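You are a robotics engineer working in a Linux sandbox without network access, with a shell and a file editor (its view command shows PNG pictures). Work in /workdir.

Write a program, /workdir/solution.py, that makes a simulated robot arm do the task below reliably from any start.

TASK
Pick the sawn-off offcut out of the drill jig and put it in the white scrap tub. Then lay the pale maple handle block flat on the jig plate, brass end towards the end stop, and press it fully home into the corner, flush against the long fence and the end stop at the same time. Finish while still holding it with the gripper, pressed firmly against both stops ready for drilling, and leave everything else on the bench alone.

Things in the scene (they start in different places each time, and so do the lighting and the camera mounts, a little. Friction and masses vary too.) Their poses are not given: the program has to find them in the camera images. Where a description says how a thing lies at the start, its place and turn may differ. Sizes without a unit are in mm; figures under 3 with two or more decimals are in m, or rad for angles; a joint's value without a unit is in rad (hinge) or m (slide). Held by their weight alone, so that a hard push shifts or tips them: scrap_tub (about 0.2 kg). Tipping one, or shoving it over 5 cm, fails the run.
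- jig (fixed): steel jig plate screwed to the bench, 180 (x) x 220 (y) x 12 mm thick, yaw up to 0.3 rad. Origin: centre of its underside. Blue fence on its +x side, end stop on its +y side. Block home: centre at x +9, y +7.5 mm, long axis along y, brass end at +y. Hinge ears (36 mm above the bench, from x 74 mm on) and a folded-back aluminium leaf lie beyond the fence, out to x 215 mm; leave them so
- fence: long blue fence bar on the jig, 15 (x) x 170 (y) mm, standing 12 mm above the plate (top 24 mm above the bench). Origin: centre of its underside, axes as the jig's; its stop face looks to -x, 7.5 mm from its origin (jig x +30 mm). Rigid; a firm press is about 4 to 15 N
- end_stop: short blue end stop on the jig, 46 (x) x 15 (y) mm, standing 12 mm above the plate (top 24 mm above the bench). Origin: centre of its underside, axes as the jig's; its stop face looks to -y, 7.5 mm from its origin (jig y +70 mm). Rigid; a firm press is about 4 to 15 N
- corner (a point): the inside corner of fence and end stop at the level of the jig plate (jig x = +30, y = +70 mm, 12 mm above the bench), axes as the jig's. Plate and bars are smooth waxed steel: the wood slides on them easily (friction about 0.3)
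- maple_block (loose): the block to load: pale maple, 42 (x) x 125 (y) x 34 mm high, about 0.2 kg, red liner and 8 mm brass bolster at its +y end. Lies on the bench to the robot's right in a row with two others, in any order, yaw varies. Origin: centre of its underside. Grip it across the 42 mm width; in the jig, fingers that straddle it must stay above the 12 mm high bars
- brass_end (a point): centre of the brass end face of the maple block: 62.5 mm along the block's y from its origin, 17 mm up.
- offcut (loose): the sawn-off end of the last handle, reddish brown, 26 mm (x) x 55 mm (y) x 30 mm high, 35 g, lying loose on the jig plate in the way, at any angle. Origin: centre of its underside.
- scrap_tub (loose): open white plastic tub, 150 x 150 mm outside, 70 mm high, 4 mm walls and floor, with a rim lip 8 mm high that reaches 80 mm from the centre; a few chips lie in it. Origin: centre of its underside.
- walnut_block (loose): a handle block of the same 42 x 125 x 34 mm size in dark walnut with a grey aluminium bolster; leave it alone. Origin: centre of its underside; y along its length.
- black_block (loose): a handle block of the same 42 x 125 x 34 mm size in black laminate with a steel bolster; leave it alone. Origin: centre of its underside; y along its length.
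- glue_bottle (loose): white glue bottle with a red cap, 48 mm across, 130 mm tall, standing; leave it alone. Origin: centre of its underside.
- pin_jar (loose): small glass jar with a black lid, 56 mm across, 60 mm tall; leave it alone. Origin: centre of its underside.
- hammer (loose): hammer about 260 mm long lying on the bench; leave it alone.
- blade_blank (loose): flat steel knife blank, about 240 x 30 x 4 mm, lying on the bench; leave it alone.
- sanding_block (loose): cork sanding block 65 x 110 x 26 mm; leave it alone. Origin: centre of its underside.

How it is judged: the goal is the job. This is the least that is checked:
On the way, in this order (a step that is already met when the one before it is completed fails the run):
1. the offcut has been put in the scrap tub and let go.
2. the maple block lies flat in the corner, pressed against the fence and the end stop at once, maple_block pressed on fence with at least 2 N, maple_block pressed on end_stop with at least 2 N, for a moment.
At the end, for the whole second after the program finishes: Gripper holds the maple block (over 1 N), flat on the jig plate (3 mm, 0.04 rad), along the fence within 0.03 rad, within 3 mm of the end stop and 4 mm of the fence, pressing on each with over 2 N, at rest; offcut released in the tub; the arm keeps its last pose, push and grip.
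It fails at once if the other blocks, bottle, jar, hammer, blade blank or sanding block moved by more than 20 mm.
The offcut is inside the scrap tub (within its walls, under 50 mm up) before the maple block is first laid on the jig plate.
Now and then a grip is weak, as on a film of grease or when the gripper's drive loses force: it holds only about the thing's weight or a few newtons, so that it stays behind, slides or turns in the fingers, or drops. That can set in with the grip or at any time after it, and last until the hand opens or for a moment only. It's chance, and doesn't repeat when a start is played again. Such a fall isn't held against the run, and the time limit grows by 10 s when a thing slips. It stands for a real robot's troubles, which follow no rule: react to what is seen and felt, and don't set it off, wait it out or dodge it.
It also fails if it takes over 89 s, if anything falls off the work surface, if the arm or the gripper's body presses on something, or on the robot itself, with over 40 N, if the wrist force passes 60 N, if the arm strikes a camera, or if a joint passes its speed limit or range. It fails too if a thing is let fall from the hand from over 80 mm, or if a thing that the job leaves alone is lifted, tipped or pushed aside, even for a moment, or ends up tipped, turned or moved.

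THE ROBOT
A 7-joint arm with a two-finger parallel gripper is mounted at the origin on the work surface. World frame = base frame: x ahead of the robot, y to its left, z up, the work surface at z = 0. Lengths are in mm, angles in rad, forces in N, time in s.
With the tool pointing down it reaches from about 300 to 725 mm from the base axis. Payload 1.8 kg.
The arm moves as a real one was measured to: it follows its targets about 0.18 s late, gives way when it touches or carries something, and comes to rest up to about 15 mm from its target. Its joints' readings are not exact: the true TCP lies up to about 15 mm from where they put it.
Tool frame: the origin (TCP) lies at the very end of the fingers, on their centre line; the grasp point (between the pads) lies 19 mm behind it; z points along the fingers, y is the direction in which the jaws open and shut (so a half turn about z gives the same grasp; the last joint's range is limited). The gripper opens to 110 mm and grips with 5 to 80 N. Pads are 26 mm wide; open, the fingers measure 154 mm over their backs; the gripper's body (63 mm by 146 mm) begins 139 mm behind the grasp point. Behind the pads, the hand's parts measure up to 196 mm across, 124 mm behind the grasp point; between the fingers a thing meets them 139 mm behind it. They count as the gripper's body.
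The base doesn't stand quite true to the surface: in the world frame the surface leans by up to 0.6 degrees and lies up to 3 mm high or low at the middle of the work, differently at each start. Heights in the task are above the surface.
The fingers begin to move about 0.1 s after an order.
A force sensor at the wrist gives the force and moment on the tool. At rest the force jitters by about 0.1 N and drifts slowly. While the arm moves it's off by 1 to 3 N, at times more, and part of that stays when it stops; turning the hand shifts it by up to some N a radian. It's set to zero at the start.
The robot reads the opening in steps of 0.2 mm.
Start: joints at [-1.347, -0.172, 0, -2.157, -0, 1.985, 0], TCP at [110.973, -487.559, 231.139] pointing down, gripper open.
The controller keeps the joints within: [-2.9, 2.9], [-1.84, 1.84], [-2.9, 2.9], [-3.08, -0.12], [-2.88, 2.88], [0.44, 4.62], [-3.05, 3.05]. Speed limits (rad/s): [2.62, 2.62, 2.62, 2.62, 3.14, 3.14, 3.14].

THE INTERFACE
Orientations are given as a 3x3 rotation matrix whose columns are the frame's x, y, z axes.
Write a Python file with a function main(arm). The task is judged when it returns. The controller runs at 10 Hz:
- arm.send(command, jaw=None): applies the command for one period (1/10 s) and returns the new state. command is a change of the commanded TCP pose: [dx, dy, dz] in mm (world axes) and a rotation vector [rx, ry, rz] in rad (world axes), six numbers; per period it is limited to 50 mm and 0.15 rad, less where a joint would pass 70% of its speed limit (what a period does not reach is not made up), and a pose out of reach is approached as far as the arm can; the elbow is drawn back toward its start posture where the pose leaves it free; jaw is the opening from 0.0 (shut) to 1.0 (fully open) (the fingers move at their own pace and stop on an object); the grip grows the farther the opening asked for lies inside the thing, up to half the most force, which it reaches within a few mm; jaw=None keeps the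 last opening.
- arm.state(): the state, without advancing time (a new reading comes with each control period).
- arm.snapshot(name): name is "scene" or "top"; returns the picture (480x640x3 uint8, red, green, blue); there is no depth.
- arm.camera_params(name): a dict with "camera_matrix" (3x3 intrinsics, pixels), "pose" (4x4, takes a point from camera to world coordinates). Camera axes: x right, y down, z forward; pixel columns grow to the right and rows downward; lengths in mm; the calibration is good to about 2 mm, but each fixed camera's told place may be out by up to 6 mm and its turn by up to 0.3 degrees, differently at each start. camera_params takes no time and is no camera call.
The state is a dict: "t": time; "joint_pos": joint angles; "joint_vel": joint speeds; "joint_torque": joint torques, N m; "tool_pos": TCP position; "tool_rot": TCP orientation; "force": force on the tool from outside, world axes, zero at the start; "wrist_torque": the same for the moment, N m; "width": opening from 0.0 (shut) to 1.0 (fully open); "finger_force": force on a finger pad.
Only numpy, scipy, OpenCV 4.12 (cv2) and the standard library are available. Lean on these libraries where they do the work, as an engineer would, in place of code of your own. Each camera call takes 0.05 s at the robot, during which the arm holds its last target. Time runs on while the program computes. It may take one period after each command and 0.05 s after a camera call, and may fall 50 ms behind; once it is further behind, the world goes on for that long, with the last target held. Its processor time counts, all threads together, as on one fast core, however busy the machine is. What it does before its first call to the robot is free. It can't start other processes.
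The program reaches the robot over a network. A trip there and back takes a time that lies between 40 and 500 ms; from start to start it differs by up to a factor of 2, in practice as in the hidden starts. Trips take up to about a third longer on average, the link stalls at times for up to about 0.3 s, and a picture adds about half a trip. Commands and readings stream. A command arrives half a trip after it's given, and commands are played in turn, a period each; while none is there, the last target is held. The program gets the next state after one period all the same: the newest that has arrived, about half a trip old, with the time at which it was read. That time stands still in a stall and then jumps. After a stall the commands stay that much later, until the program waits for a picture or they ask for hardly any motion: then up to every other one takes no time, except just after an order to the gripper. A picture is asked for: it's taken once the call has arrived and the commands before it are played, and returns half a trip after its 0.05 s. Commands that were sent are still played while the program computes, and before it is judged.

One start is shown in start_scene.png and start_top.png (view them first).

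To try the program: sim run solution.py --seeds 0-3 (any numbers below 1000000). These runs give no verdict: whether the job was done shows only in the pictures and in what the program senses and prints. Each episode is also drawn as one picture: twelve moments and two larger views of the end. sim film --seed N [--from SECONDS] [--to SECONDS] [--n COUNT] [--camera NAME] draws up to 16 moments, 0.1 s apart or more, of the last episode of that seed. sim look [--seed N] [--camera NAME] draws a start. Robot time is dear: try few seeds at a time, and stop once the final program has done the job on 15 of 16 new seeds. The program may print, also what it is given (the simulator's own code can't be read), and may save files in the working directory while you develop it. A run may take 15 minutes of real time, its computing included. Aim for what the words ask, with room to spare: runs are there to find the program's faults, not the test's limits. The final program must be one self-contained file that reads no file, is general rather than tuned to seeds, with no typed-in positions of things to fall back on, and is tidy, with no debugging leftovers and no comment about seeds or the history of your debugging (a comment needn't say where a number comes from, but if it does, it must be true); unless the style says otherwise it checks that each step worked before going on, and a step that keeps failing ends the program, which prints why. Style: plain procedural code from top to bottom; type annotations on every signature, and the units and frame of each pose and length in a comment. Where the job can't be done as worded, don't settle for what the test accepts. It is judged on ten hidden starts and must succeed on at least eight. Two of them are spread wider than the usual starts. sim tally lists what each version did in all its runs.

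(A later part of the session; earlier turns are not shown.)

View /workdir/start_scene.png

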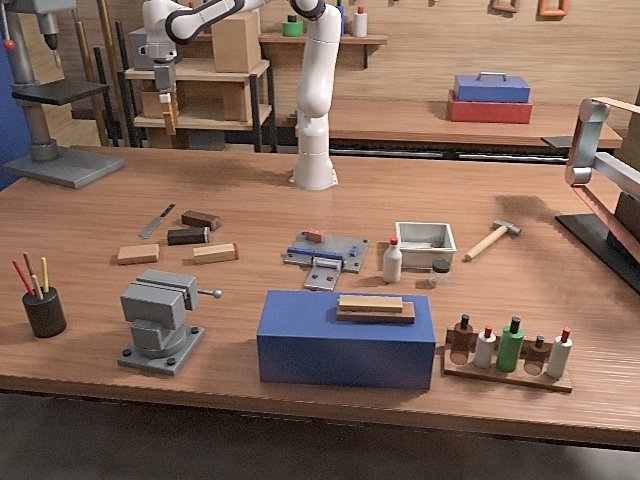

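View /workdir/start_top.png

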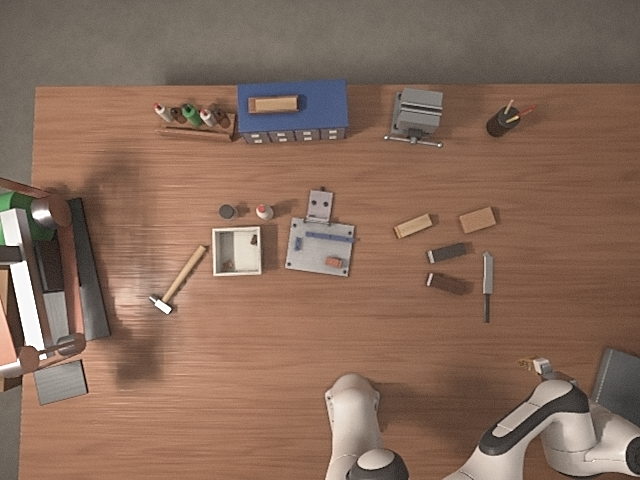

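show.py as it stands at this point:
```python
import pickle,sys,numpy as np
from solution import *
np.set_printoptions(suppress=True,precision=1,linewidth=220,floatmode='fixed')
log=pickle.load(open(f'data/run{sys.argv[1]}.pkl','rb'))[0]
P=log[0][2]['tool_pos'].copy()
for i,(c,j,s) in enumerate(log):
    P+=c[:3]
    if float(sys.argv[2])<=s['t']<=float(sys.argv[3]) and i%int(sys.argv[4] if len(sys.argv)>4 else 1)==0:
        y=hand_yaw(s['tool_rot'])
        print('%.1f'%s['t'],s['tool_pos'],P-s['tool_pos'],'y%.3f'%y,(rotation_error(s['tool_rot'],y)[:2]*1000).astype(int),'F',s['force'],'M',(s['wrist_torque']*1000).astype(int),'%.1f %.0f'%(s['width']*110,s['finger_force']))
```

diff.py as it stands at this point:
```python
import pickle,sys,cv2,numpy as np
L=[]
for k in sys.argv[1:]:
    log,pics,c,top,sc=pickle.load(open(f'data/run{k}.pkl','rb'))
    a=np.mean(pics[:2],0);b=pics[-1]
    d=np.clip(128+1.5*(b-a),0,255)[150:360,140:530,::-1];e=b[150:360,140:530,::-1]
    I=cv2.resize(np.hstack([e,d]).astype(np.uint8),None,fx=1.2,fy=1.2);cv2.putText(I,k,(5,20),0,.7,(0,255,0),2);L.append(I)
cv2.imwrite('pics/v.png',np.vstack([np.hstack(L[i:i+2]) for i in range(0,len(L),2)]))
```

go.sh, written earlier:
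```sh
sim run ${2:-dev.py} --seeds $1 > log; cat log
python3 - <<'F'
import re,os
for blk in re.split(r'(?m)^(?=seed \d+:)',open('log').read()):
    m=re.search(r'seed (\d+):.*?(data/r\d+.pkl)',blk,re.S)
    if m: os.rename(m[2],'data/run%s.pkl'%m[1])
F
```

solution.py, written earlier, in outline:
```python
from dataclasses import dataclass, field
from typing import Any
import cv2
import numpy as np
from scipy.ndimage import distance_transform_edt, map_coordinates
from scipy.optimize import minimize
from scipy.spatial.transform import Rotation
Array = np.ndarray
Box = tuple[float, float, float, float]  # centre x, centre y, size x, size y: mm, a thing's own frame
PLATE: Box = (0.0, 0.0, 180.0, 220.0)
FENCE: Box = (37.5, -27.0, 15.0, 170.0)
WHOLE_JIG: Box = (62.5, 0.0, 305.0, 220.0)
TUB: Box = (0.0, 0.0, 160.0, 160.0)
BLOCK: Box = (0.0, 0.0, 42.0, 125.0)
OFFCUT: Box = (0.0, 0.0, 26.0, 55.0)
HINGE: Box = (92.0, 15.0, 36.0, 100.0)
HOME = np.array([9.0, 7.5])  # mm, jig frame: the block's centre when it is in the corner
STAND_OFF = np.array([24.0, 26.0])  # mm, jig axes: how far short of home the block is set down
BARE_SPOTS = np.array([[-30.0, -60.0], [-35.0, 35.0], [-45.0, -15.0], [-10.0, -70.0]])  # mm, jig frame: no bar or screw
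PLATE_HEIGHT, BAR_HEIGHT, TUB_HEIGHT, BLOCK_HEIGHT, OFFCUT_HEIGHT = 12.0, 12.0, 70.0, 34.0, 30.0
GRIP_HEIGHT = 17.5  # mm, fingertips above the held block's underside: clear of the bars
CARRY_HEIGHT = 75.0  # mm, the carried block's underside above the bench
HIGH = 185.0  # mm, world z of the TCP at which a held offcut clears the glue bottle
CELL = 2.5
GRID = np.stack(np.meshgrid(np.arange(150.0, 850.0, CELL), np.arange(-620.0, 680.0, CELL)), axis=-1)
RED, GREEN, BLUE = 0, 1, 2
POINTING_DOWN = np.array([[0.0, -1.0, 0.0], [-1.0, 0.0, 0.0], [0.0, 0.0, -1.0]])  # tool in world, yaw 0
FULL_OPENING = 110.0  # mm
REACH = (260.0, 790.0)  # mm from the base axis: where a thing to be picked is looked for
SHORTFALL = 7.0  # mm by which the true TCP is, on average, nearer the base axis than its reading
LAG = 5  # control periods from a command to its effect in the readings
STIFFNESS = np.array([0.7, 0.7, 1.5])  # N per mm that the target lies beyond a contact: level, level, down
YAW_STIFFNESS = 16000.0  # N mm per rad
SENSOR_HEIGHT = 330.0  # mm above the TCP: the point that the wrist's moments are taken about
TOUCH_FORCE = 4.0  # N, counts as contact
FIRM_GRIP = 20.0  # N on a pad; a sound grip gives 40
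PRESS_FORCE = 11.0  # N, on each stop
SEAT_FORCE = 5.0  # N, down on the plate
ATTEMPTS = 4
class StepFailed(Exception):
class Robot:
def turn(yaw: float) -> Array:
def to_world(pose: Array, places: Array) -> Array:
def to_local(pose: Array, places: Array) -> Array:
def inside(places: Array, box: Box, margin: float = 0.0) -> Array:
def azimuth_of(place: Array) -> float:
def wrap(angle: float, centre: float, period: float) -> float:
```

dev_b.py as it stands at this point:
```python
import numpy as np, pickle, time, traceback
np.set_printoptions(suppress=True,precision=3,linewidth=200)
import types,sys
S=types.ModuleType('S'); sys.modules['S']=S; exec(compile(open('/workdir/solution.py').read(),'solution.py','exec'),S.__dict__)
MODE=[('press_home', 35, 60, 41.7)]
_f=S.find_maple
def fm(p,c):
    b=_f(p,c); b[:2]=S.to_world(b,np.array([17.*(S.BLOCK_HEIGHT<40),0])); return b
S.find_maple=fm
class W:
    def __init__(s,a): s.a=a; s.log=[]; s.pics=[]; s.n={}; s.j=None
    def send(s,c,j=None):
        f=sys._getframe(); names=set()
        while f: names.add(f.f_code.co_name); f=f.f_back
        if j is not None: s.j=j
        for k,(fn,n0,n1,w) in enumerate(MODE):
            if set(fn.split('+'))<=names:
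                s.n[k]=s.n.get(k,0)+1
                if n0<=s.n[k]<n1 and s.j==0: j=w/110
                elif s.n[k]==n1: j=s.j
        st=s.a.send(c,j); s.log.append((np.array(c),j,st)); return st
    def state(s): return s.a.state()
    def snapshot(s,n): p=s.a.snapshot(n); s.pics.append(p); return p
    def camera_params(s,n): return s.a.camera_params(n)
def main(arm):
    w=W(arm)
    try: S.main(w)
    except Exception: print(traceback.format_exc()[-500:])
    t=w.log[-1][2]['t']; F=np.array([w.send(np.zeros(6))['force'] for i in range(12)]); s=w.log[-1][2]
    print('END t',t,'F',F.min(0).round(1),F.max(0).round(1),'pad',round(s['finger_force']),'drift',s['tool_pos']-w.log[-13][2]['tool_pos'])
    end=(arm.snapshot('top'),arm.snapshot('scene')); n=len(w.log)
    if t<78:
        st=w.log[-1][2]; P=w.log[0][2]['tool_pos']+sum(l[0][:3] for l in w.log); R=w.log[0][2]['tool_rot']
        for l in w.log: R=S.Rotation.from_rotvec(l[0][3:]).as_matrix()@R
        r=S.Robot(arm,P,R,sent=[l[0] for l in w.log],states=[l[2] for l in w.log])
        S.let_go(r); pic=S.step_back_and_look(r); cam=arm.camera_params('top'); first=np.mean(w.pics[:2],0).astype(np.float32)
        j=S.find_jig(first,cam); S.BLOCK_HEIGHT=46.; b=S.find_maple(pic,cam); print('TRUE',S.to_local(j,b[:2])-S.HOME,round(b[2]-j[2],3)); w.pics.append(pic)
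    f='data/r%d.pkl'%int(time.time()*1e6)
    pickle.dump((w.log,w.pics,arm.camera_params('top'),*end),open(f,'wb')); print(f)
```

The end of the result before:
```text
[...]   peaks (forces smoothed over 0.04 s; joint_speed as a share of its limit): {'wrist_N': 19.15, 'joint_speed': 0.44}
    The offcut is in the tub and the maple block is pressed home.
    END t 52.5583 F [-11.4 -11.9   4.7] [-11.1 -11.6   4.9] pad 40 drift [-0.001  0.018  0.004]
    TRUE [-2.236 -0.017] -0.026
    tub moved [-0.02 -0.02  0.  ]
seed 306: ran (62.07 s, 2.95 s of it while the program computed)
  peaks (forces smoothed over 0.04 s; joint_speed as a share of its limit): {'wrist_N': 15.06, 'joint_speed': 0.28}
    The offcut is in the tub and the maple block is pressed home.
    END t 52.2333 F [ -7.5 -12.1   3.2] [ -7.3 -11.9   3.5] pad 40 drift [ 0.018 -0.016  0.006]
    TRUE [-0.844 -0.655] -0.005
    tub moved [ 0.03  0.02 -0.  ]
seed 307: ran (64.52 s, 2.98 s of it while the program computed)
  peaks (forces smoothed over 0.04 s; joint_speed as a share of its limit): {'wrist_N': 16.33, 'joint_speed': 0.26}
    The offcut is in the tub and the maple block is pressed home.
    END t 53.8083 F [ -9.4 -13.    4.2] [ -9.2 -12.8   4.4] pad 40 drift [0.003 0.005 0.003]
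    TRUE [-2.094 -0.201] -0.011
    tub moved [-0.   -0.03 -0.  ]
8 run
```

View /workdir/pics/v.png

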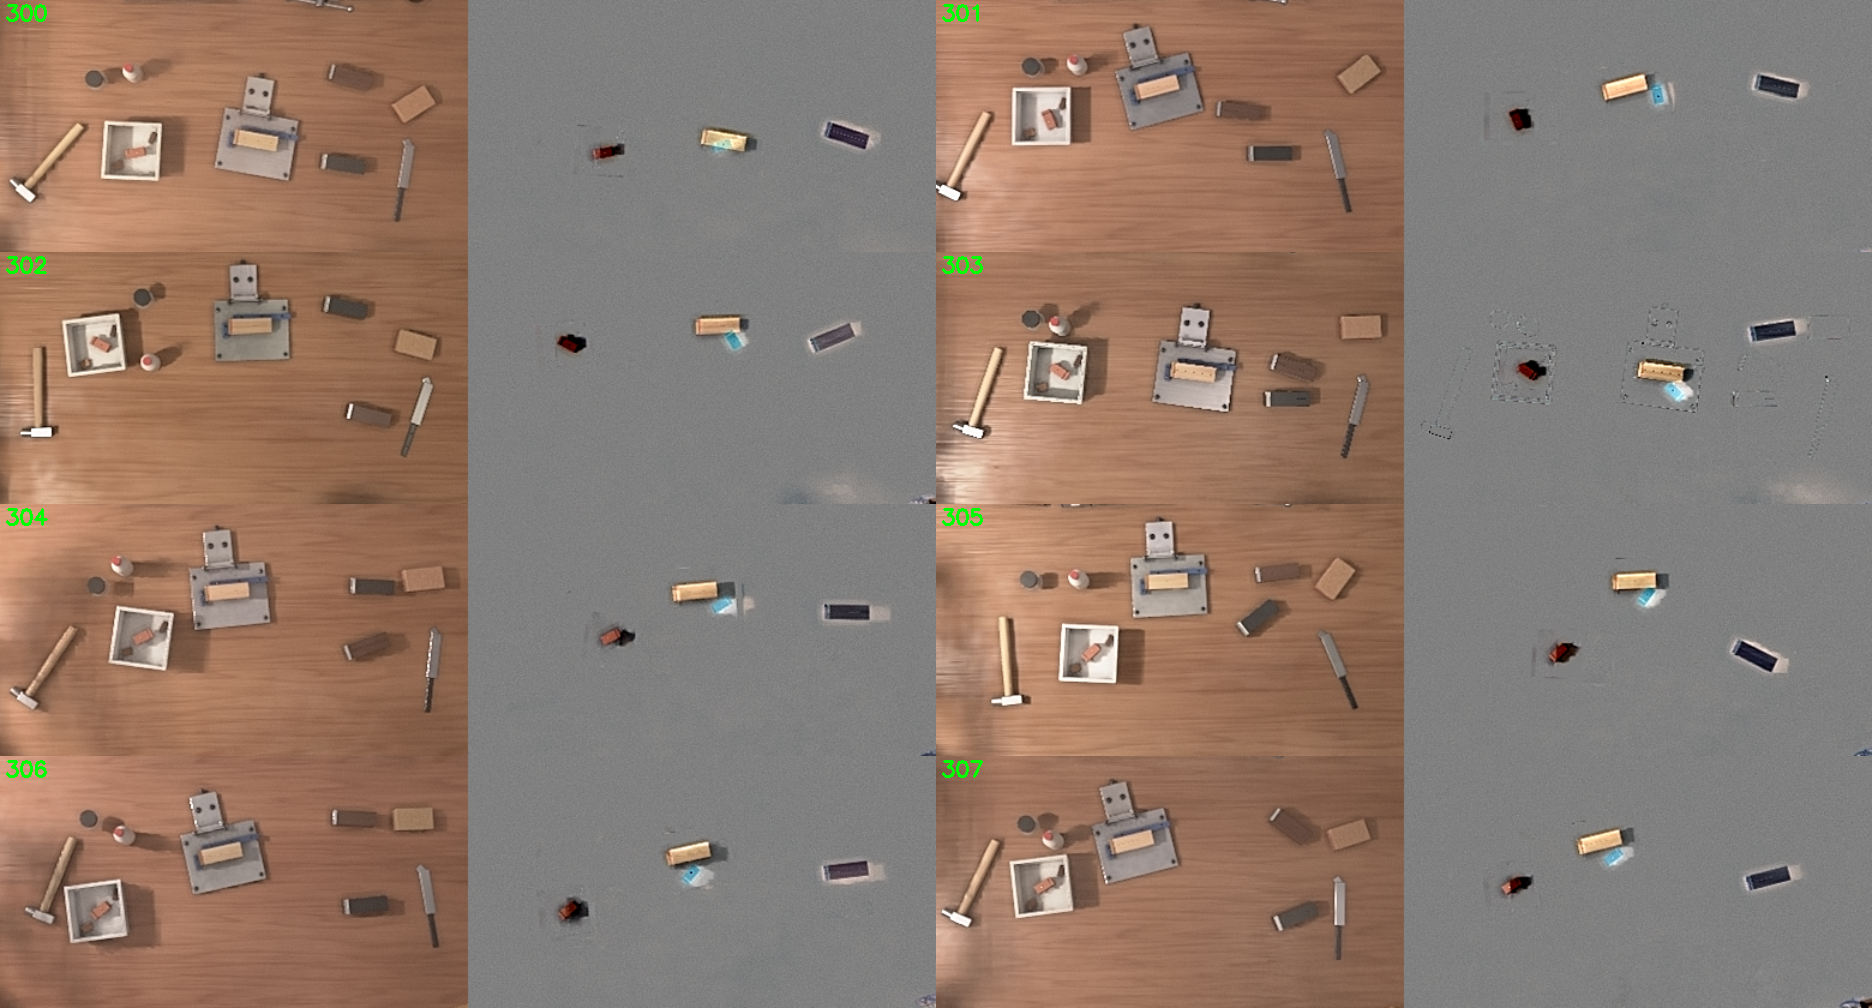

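```bash
cd /workdir; python3 show.py 305 43.5 53 3; echo; python3 show.py 300 38.5 42.5 2; python3 - <<'E'
import pickle,numpy as np,cv2
from solution import *
log=pickle.load(open('data/run301.pkl','rb'))[0]
print([(round(s['t'],1),round(s['width']*110,1),round(s['finger_force'],1)) for c,j,s in log if 10<s['t']<36 and 0.3<s['finger_force']<39 and s['width']>.1])
L=[]
for k in (305,307,302):
    log,pics,c,top,sc=pickle.load(open(f'data/run{k}.pkl','rb'));j=find_jig(np.mean(pics[:2],0).astype(np.float32),c);print(j, hand_yaw(log[-1][2]['tool_rot']))
    p=plan_view(pics[-1].astype(np.float32),c,46);g=np.stack(np.meshgrid(np.arange(-30,60,.2),np.arange(-120,100,.2),indexing='ij'),-1)
    I=np.stack([sample(p[...,k],to_world(j,g)) for k in (2,1,0)],-1).clip(0,255).astype(np.uint8).copy();cv2.rectangle(I,(325,90),(950,300),(0,255,0));L.append(I)
cv2.imwrite('pics/v.png',np.vstack(L))
E
```

View /workdir/pics/v.png

```text
43.8 [646.4  40.7  29.9] [21.4  4.3 -5.4] y0.024 [ 1 -3] F [-4.0 -0.4  3.7] M [ -75 1112   28] 39.6 40
44.1 [646.6  40.5  30.2] [24.5  4.7 -5.0] y0.024 [  1 -20] F [-5.8 -0.0  4.9] M [-129 1772  -40] 39.6 40
44.4 [646.7  40.4  30.4] [24.1  7.1 -4.8] y0.024 [  1 -27] F [-7.2 -0.2  5.0] M [-188 2268  -36] 39.6 40
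44.7 [646.7  40.4  30.4] [21.8 13.8 -4.0] y0.024 [  1 -27] F [-7.7 -0.2  5.5] M [-199 2399    7] 39.6 40
45.0 [646.8  40.6  30.3] [21.7 20.0 -3.1] y0.025 [  3 -27] F [-8.7 -2.7  7.2] M [-918 2788  -86] 39.6 40
45.3 [646.9  40.8  30.4] [16.9 23.4 -1.3] y0.027 [  6 -26] F [-10.2  -5.1   7.8] M [-1646  3406  -194] 39.6 40
45.6 [646.7  42.1  30.2] [16.5 25.7 -0.4] y0.030 [  7 -15] F [-9.3 -5.7  6.3] M [-1722  3033  -400] 39.6 40
45.9 [646.5  46.2  30.0] [12.9 26.0  0.8] y0.032 [4 1] F [-9.2 -4.0  6.0] M [-1626  2856  -476] 39.6 40
46.2 [646.3  51.3  30.0] [13.7 25.3  1.4] y0.028 [ 0 11] F [-6.9 -4.2  5.2] M [-1454  2499  -166] 39.6 40
46.5 [646.1  59.1  30.1] [13.5 23.1  1.5] y0.026 [-1 13] F [-5.6 -4.0  4.3] M [-1240  2149    38] 39.6 40
46.8 [645.9  64.8  30.2] [14.5 22.3  0.8] y0.027 [-2 14] F [-4.2 -2.8  2.0] M [-980 1623    7] 39.6 40
47.1 [645.7  67.9  30.2] [16.8 24.9  0.1] y0.026 [-2 14] F [-4.1 -4.8  2.1] M [-1644  1426    52] 39.6 40
47.4 [645.7  68.1  30.2] [17.0 26.6  0.3] y0.026 [ 0 14] F [-4.3 -6.8  3.0] M [-2309  1521   131] 39.6 40
47.7 [645.8  68.1  30.3] [20.7 29.4 -0.6] y0.026 [ 1 14] F [-4.2 -7.7  1.5] M [-2656  1405    91] 39.6 40
48.0 [645.9  68.1  30.2] [26.0 30.8 -0.8] y0.026 [2 8] F [-4.8 -8.4  1.9] M [-2934  1524    68] 39.6 40
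48.3 [646.1  68.0  30.5] [27.1 32.8 -1.4] y0.026 [ 5 -6] F [-7.2 -9.3  3.1] M [-3109  2153    54] 39.6 40
48.6 [646.3  67.8  30.7] [29.6 33.7 -1.3] y0.026 [  6 -18] F [-8.1 -9.8  4.0] M [-3292  2559    75] 39.6 40
48.9 [646.3  67.9  30.7] [30.3 34.5 -1.1] y0.026 [  7 -19] F [ -8.5 -10.0   4.1] M [-3355  2672    65] 39.6 40
49.1 [646.3  67.9  30.7] [32.8 35.3 -0.9] y0.026 [  7 -19] F [ -8.4 -10.1   4.1] M [-3374  2674    68] 39.6 40
49.5 [646.4  67.9  30.7] [33.5 36.0 -0.6] y0.026 [  7 -18] F [ -9.3 -10.2   4.5] M [-3441  2993    85] 39.6 40
49.8 [646.5  67.9  30.8] [33.7 36.4 -0.0] y0.026 [  7 -18] F [-10.9 -10.5   5.3] M [-3501  3533   106] 39.6 40
50.1 [646.5  67.9  30.8] [33.0 36.9  0.7] y0.026 [  6 -18] F [-12.1 -10.6   5.9] M [-3567  3943   110] 39.6 40
50.4 [646.6  67.9  30.8] [31.0 37.2  1.8] y0.026 [  6 -18] F [-13.7 -10.7   8.0] M [-3631  4580   118] 39.6 40
50.7 [646.6  67.9  30.7] [29.1 37.3  3.7] y0.026 [  6 -14] F [-13.7 -10.8   7.8] M [-3603  4567   122] 39.6 40
51.0 [646.5  68.1  30.5] [28.1 38.0  4.5] y0.026 [ 5 -1] F [-12.6 -10.5   6.3] M [-3522  4261    89] 39.6 40
51.3 [646.4  68.2  30.4] [27.4 38.1  5.6] y0.027 [4 7] F [-12.1 -10.5   5.6] M [-3491  4052    60] 39.6 40
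51.6 [646.3  68.2  30.3] [27.1 38.9  5.9] y0.027 [3 8] F [-11.5 -10.5   5.0] M [-3482  3890    47] 39.6 40
51.9 [646.3  68.2  30.4] [26.7 39.2  6.6] y0.027 [3 8] F [-11.5 -10.5   4.9] M [-3498  3894    54] 39.6 40
52.2 [646.3  68.3  30.4] [26.6 39.2  6.7] y0.027 [3 8] F [-11.4 -11.1   4.9] M [-3708  3842    17] 39.6 40
52.5 [646.3  68.3  30.4] [26.6 39.2  6.7] y0.027 [3 8] F [-11.3 -11.6   4.8] M [-3886  3819   -13] 39.6 40
52.8 [646.3  68.3  30.4] [26.6 39.2  6.7] y0.027 [3 8] F [-11.4 -11.7   4.8] M [-3915  3826   -18] 39.6 40

38.5 [444.8 -57.6  86.7] [ -5.0   6.4 -20.3] y-0.137 [  2 -15] F [-0.0 -1.2 -1.1] M [ -37 -172    3] 38.0 40
38.7 [442.7 -55.8  78.1] [ -4.3   6.3 -20.8] y-0.146 [ 3 -2] F [-0.0 -0.3 -1.5] M [ -19 -107   -5] 38.0 40
39.0 [439.7 -54.7  71.3] [  1.1   4.5 -23.0] y-0.149 [3 4] F [-0.4 -0.8 -1.3] M [-14 -68 -18] 38.0 40
39.2 [438.0 -54.1  64.5] [  4.9   2.9 -25.1] y-0.152 [2 9] F [ 0.2 -1.0 -1.3] M [-22 -78  -9] 38.0 40
39.4 [437.1 -53.4  56.0] [  6.0   2.9 -24.0] y-0.155 [ 0 11] F [-0.9 -0.4 -1.6] M [-17 -36  -8] 38.0 40
39.5 [437.9 -53.0  47.8] [  7.1   1.6 -18.0] y-0.156 [-2  9] F [-0.1 -0.7 -1.4] M [-34 -85  -7] 38.0 40
39.7 [437.9 -52.3  37.3] [ 9.0 -0.5 -7.2] y-0.156 [-6  4] F [-0.8 -1.0 -0.8] M [ 42 -83 -16] 38.0 40
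39.9 [439.6 -52.2  34.9] [ 7.5 -0.7 -4.1] y-0.156 [-6  8] F [-0.6 -0.4  2.6] M [-90 147 -15] 38.0 40
40.1 [439.9 -52.3  34.8] [ 7.2 -0.6 -4.1] y-0.157 [-6  9] F [-1.2 -0.3  2.9] M [-129  190   -8] 38.0 40
40.4 [440.2 -52.2  34.8] [ 2.1 -0.2 -1.4] y-0.157 [-7  9] F [-1.1 -0.4  2.4] M [-162  155  -18] 38.0 40
40.6 [440.4 -52.2  34.9] [-0.6 -0.0 -0.0] y-0.157 [-7  9] F [-1.2 -0.4  2.2] M [-180  155  -12] 38.0 40
40.8 [440.4 -52.2  34.9] [-0.6 -0.1 -0.0] y-0.157 [-7  9] F [-0.9 -0.8  1.9] M [-272   72  -16] 38.0 40
40.9 [440.4 -52.2  34.9] [-0.6 -0.1 -0.0] y-0.157 [-7  9] F [-0.6 -0.8  1.6] M [-323   11  -15] 38.0 40
41.2 [440.4 -52.1  34.9] [-0.6 -0.1 -0.0] y-0.157 [-8  9] F [-0.2 -0.2 -0.3] M [-45 -22  -6] 44.8 0
41.4 [440.5 -51.2  34.9] [-0.4 -1.0  1.7] y-0.155 [-8  9] F [-0.1 -0.3  0.6] M [-34 -86 -10] 59.8 0
41.5 [440.6 -51.0  34.9] [-0.1 -1.1  3.4] y-0.155 [-8  9] F [-0.2 -0.1  0.2] M [-40 -53  -7] 60.0 0
41.8 [440.6 -50.9  34.9] [-0.1 -1.2  3.4] y-0.154 [-8  9] F [-0.2 -0.5  0.2] M [-48 -59  -5] 60.0 0
42.0 [440.7 -50.4  34.9] [-0.2 -1.7  3.4] y-0.153 [-8  9] F [ 0.1 -0.4  0.4] M [-39 -74 -10] 60.0 0
42.1 [440.7 -50.1  34.9] [-0.4 -3.4  2.8] y-0.153 [-8  9] F [-0.2 -0.3  0.0] M [-47 -66 -12] 60.0 0
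42.4 [440.7 -50.1  34.9] [-0.5 -4.0  1.6] y-0.153 [-8  9] F [-0.2 -0.4  0.0] M [-45 -65 -12] 60.0 0
[(13.9, 23.9, 16.4), (14.0, 25.4, 3.2), (14.1, 25.6, 3.1), (33.7, 24.1, 1.5), (33.8, 24.1, 1.9), (33.9, 24.1, 2.0), (34.0, 24.1, 2.0), (34.1, 24.1, 2.5), (34.2, 24.1, 2.5), (34.3, 24.1, 2.5), (34.4, 24.1, 2.4), (34.5, 24.1, 1.2)]
[6.32938572e+02 5.91189852e+01 2.64904581e-02] 0.02725397897910753
[5.98312894e+02 1.36442838e+02 2.35143018e-01] 0.2650503732894789
[ 6.27872739e+02 -1.26476536e+01  3.47127297e-02] 0.0248025517899908
```

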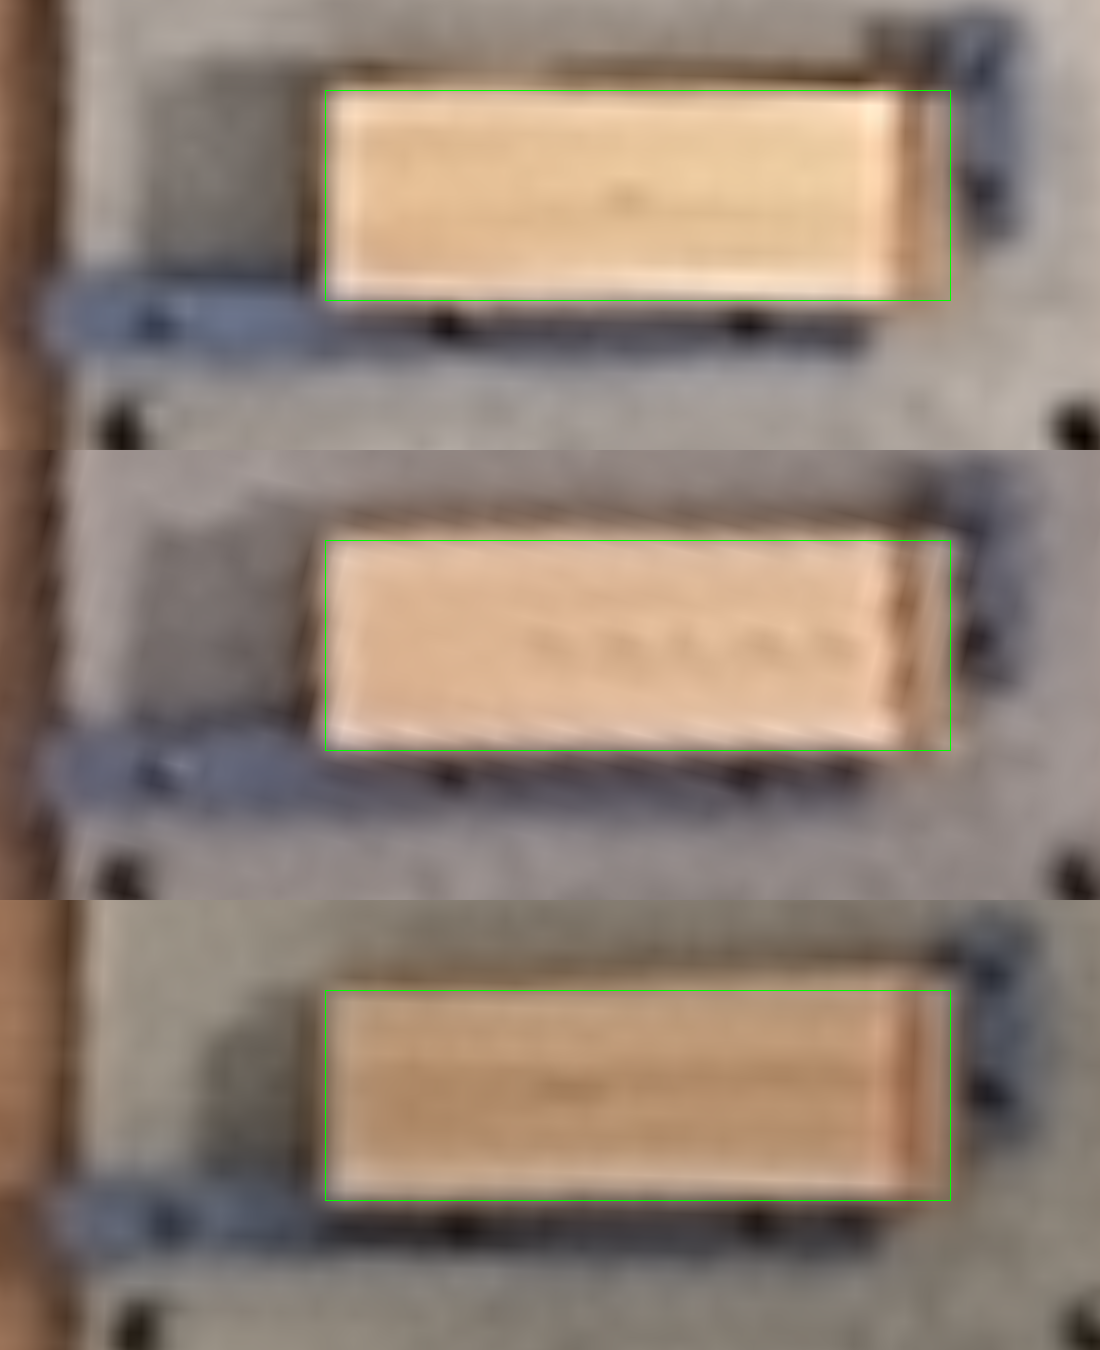

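```bash
cd /workdir; sim run solution.py --seeds 308-315 | tee log2; python3 - <<'E'
import re,cv2,numpy as np
L=[cv2.imread(f) for f in re.findall(r'picture: (\S+)',open('log2').read())]
L=[np.hstack([cv2.resize(I[790:990,130:480],None,fx=1.3,fy=1.3),cv2.resize(I[830:980,760:1060],(480,260),interpolation=cv2.INTER_CUBIC)]) for I in L]
cv2.imwrite('pics/v.png',np.vstack([np.hstack(L[i:i+2]) for i in range(0,8,2)]))
d=open('dev.py').read()
open('dev_b.py','w').write(d.replace("MODE=[]\n","MODE=[]\n_f=S.find_maple\ndef fm(p,c,j):\n    b=_f(p,c,j); b[:2]=S.to_world(b,np.array([-18.*(S.BLOCK_HEIGHT<40),0])); return b\nS.find_maple=fm\n_c=S.contact_wrench\ndef cw(r,f,y):\n    w=_c(r,f,y)\n    if sys._getframe(1).f_code.co_name=='straddle_block': print('landed',w.ravel())\n    return w\nS.contact_wrench=cw\n"))
E
bash go.sh 4 dev_b.py; python3 diff.py 4 4 ; mv pics/v.png pics/v2.png; python3 - <<'E'
import re,cv2,numpy as np
L=[cv2.imread(f) for f in re.findall(r'picture: (\S+)',open('/workdir/log2').read())]
L=[np.hstack([cv2.resize(I[790:990,130:480],None,fx=1.3,fy=1.3),cv2.resize(I[830:980,760:1060],(480,260),interpolation=cv2.INTER_CUBIC)]) for I in L]
cv2.imwrite('/workdir/pics/v.png',np.vstack([np.hstack(L[i:i+2]) for i in range(0,8,2)]))
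E
```

View /workdir/pics/v.png

View /workdir/pics/v2.png

```text
seed 308: ran (53.77 s, 1.58 s of it while the program computed)
  peaks (forces smoothed over 0.04 s; joint_speed as a share of its limit): {'wrist_N': 14.61, 'joint_speed': 0.44}
  printed:
    The offcut is in the tub and the maple block is pressed home.
seed 309: ran (53.94 s, 1.58 s of it while the program computed)
  peaks (forces smoothed over 0.04 s; joint_speed as a share of its limit): {'wrist_N': 16.21, 'joint_speed': 0.43}
  printed:
    The offcut is in the tub and the maple block is pressed home.
seed 310: ran (53.17 s, 1.57 s of it while the program computed)
  peaks (forces smoothed over 0.04 s; joint_speed as a share of its limit): {'wrist_N': 16.32, 'joint_speed': 0.32}
  printed:
    The offcut is in the tub and the maple block is pressed home.
seed 311: ran (53.21 s, 1.58 s of it while the program computed)
  peaks (forces smoothed over 0.04 s; joint_speed as a share of its limit): {'wrist_N': 15.07, 'joint_speed': 0.42}
  printed:
    The grip is weak; taking it again.
    The offcut is in the tub and the maple block is pressed home.
seed 312: ran (62.54 s, 1.56 s of it while the program computed)
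  peaks (forces smoothed over 0.04 s; joint_speed as a share of its limit): {'wrist_N': 18.77, 'joint_speed': 0.41}
  printed:
    The grip is weak; taking it again.
    The grip is weak; taking it again.
    The grip is weak; taking it again.
    The offcut is in the tub and the maple block is pressed home.
seed 313: ran (58.07 s, 1.6 s of it while the program computed)
  peaks (forces smoothed over 0.04 s; joint_speed as a share of its limit): {'wrist_N': 18.88, 'joint_speed': 0.36}
  printed:
    The offcut is in the tub and the maple block is pressed home.
seed 314: ran (54.5 s, 1.59 s of it while the program computed)
  peaks (forces smoothed over 0.04 s; joint_speed as a share of its limit): {'wrist_N': 15.1, 'joint_speed': 0.31}
  printed:
    The offcut is in the tub and the maple block is pressed home.
seed 315: ran (58.66 s, 1.57 s of it while the program computed)
  peaks (forces smoothed over 0.04 s; joint_speed as a share of its limit): {'wrist_N': 14.58, 'joint_speed': 0.31}
  printed:
    Pressing the block home: the block has slid or turned in the fingers.
    The offcut is in the tub and the maple block is pressed home.
seed 308 drawn, picture: /workdir/pics/film_54_308.png
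seed 309 drawn, picture: /workdir/pics/film_54_309.png
seed 310 drawn, picture: /workdir/pics/film_54_310.png
seed 311 drawn, picture: /workdir/pics/film_54_311.png
seed 312 drawn, picture: /workdir/pics/film_54_312.png
seed 313 drawn, picture: /workdir/pics/film_54_313.png
seed 314 drawn, picture: /workdir/pics/film_54_314.png
seed 315 drawn, picture: /workdir/pics/film_54_315.png
8 run
seed 4: stopped at 89.00 s: out of time (89.0 s, 2.23 s of it while the program computed)
  peaks (forces smoothed over 0.04 s; joint_speed as a share of its limit): {'wrist_N': 12.86, 'joint_speed': 0.42}
  printed:
    landed [  -3.46     0.508   11.974   52.43  -435.7     31.62 ]
    landed [  -0.505    0.81     9.485   42.607 -460.85    24.159]
    landed [   1.722    0.873    6.784   92.924 -277.8     25.283]
    Loading the block: the fingers do not get down beside the block.
    landed [  -3.39     0.254   12.208  163.094 -400.676   30.714]
    landed [  -2.577    0.179    9.899   99.827 -212.368   17.393]
    landed [  -2.873    0.816    9.708   15.721 -322.001   32.348]
    Loading the block: the fingers do not get down beside the block.
    landed [  -2.716   -0.109    9.563   78.613 -300.298   14.278]
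    landed [   2.073    0.707    7.62     0.218 -289.403   13.214]
seed 4 drawn, picture: /workdir/pics/film_55_4.png
1 run
```

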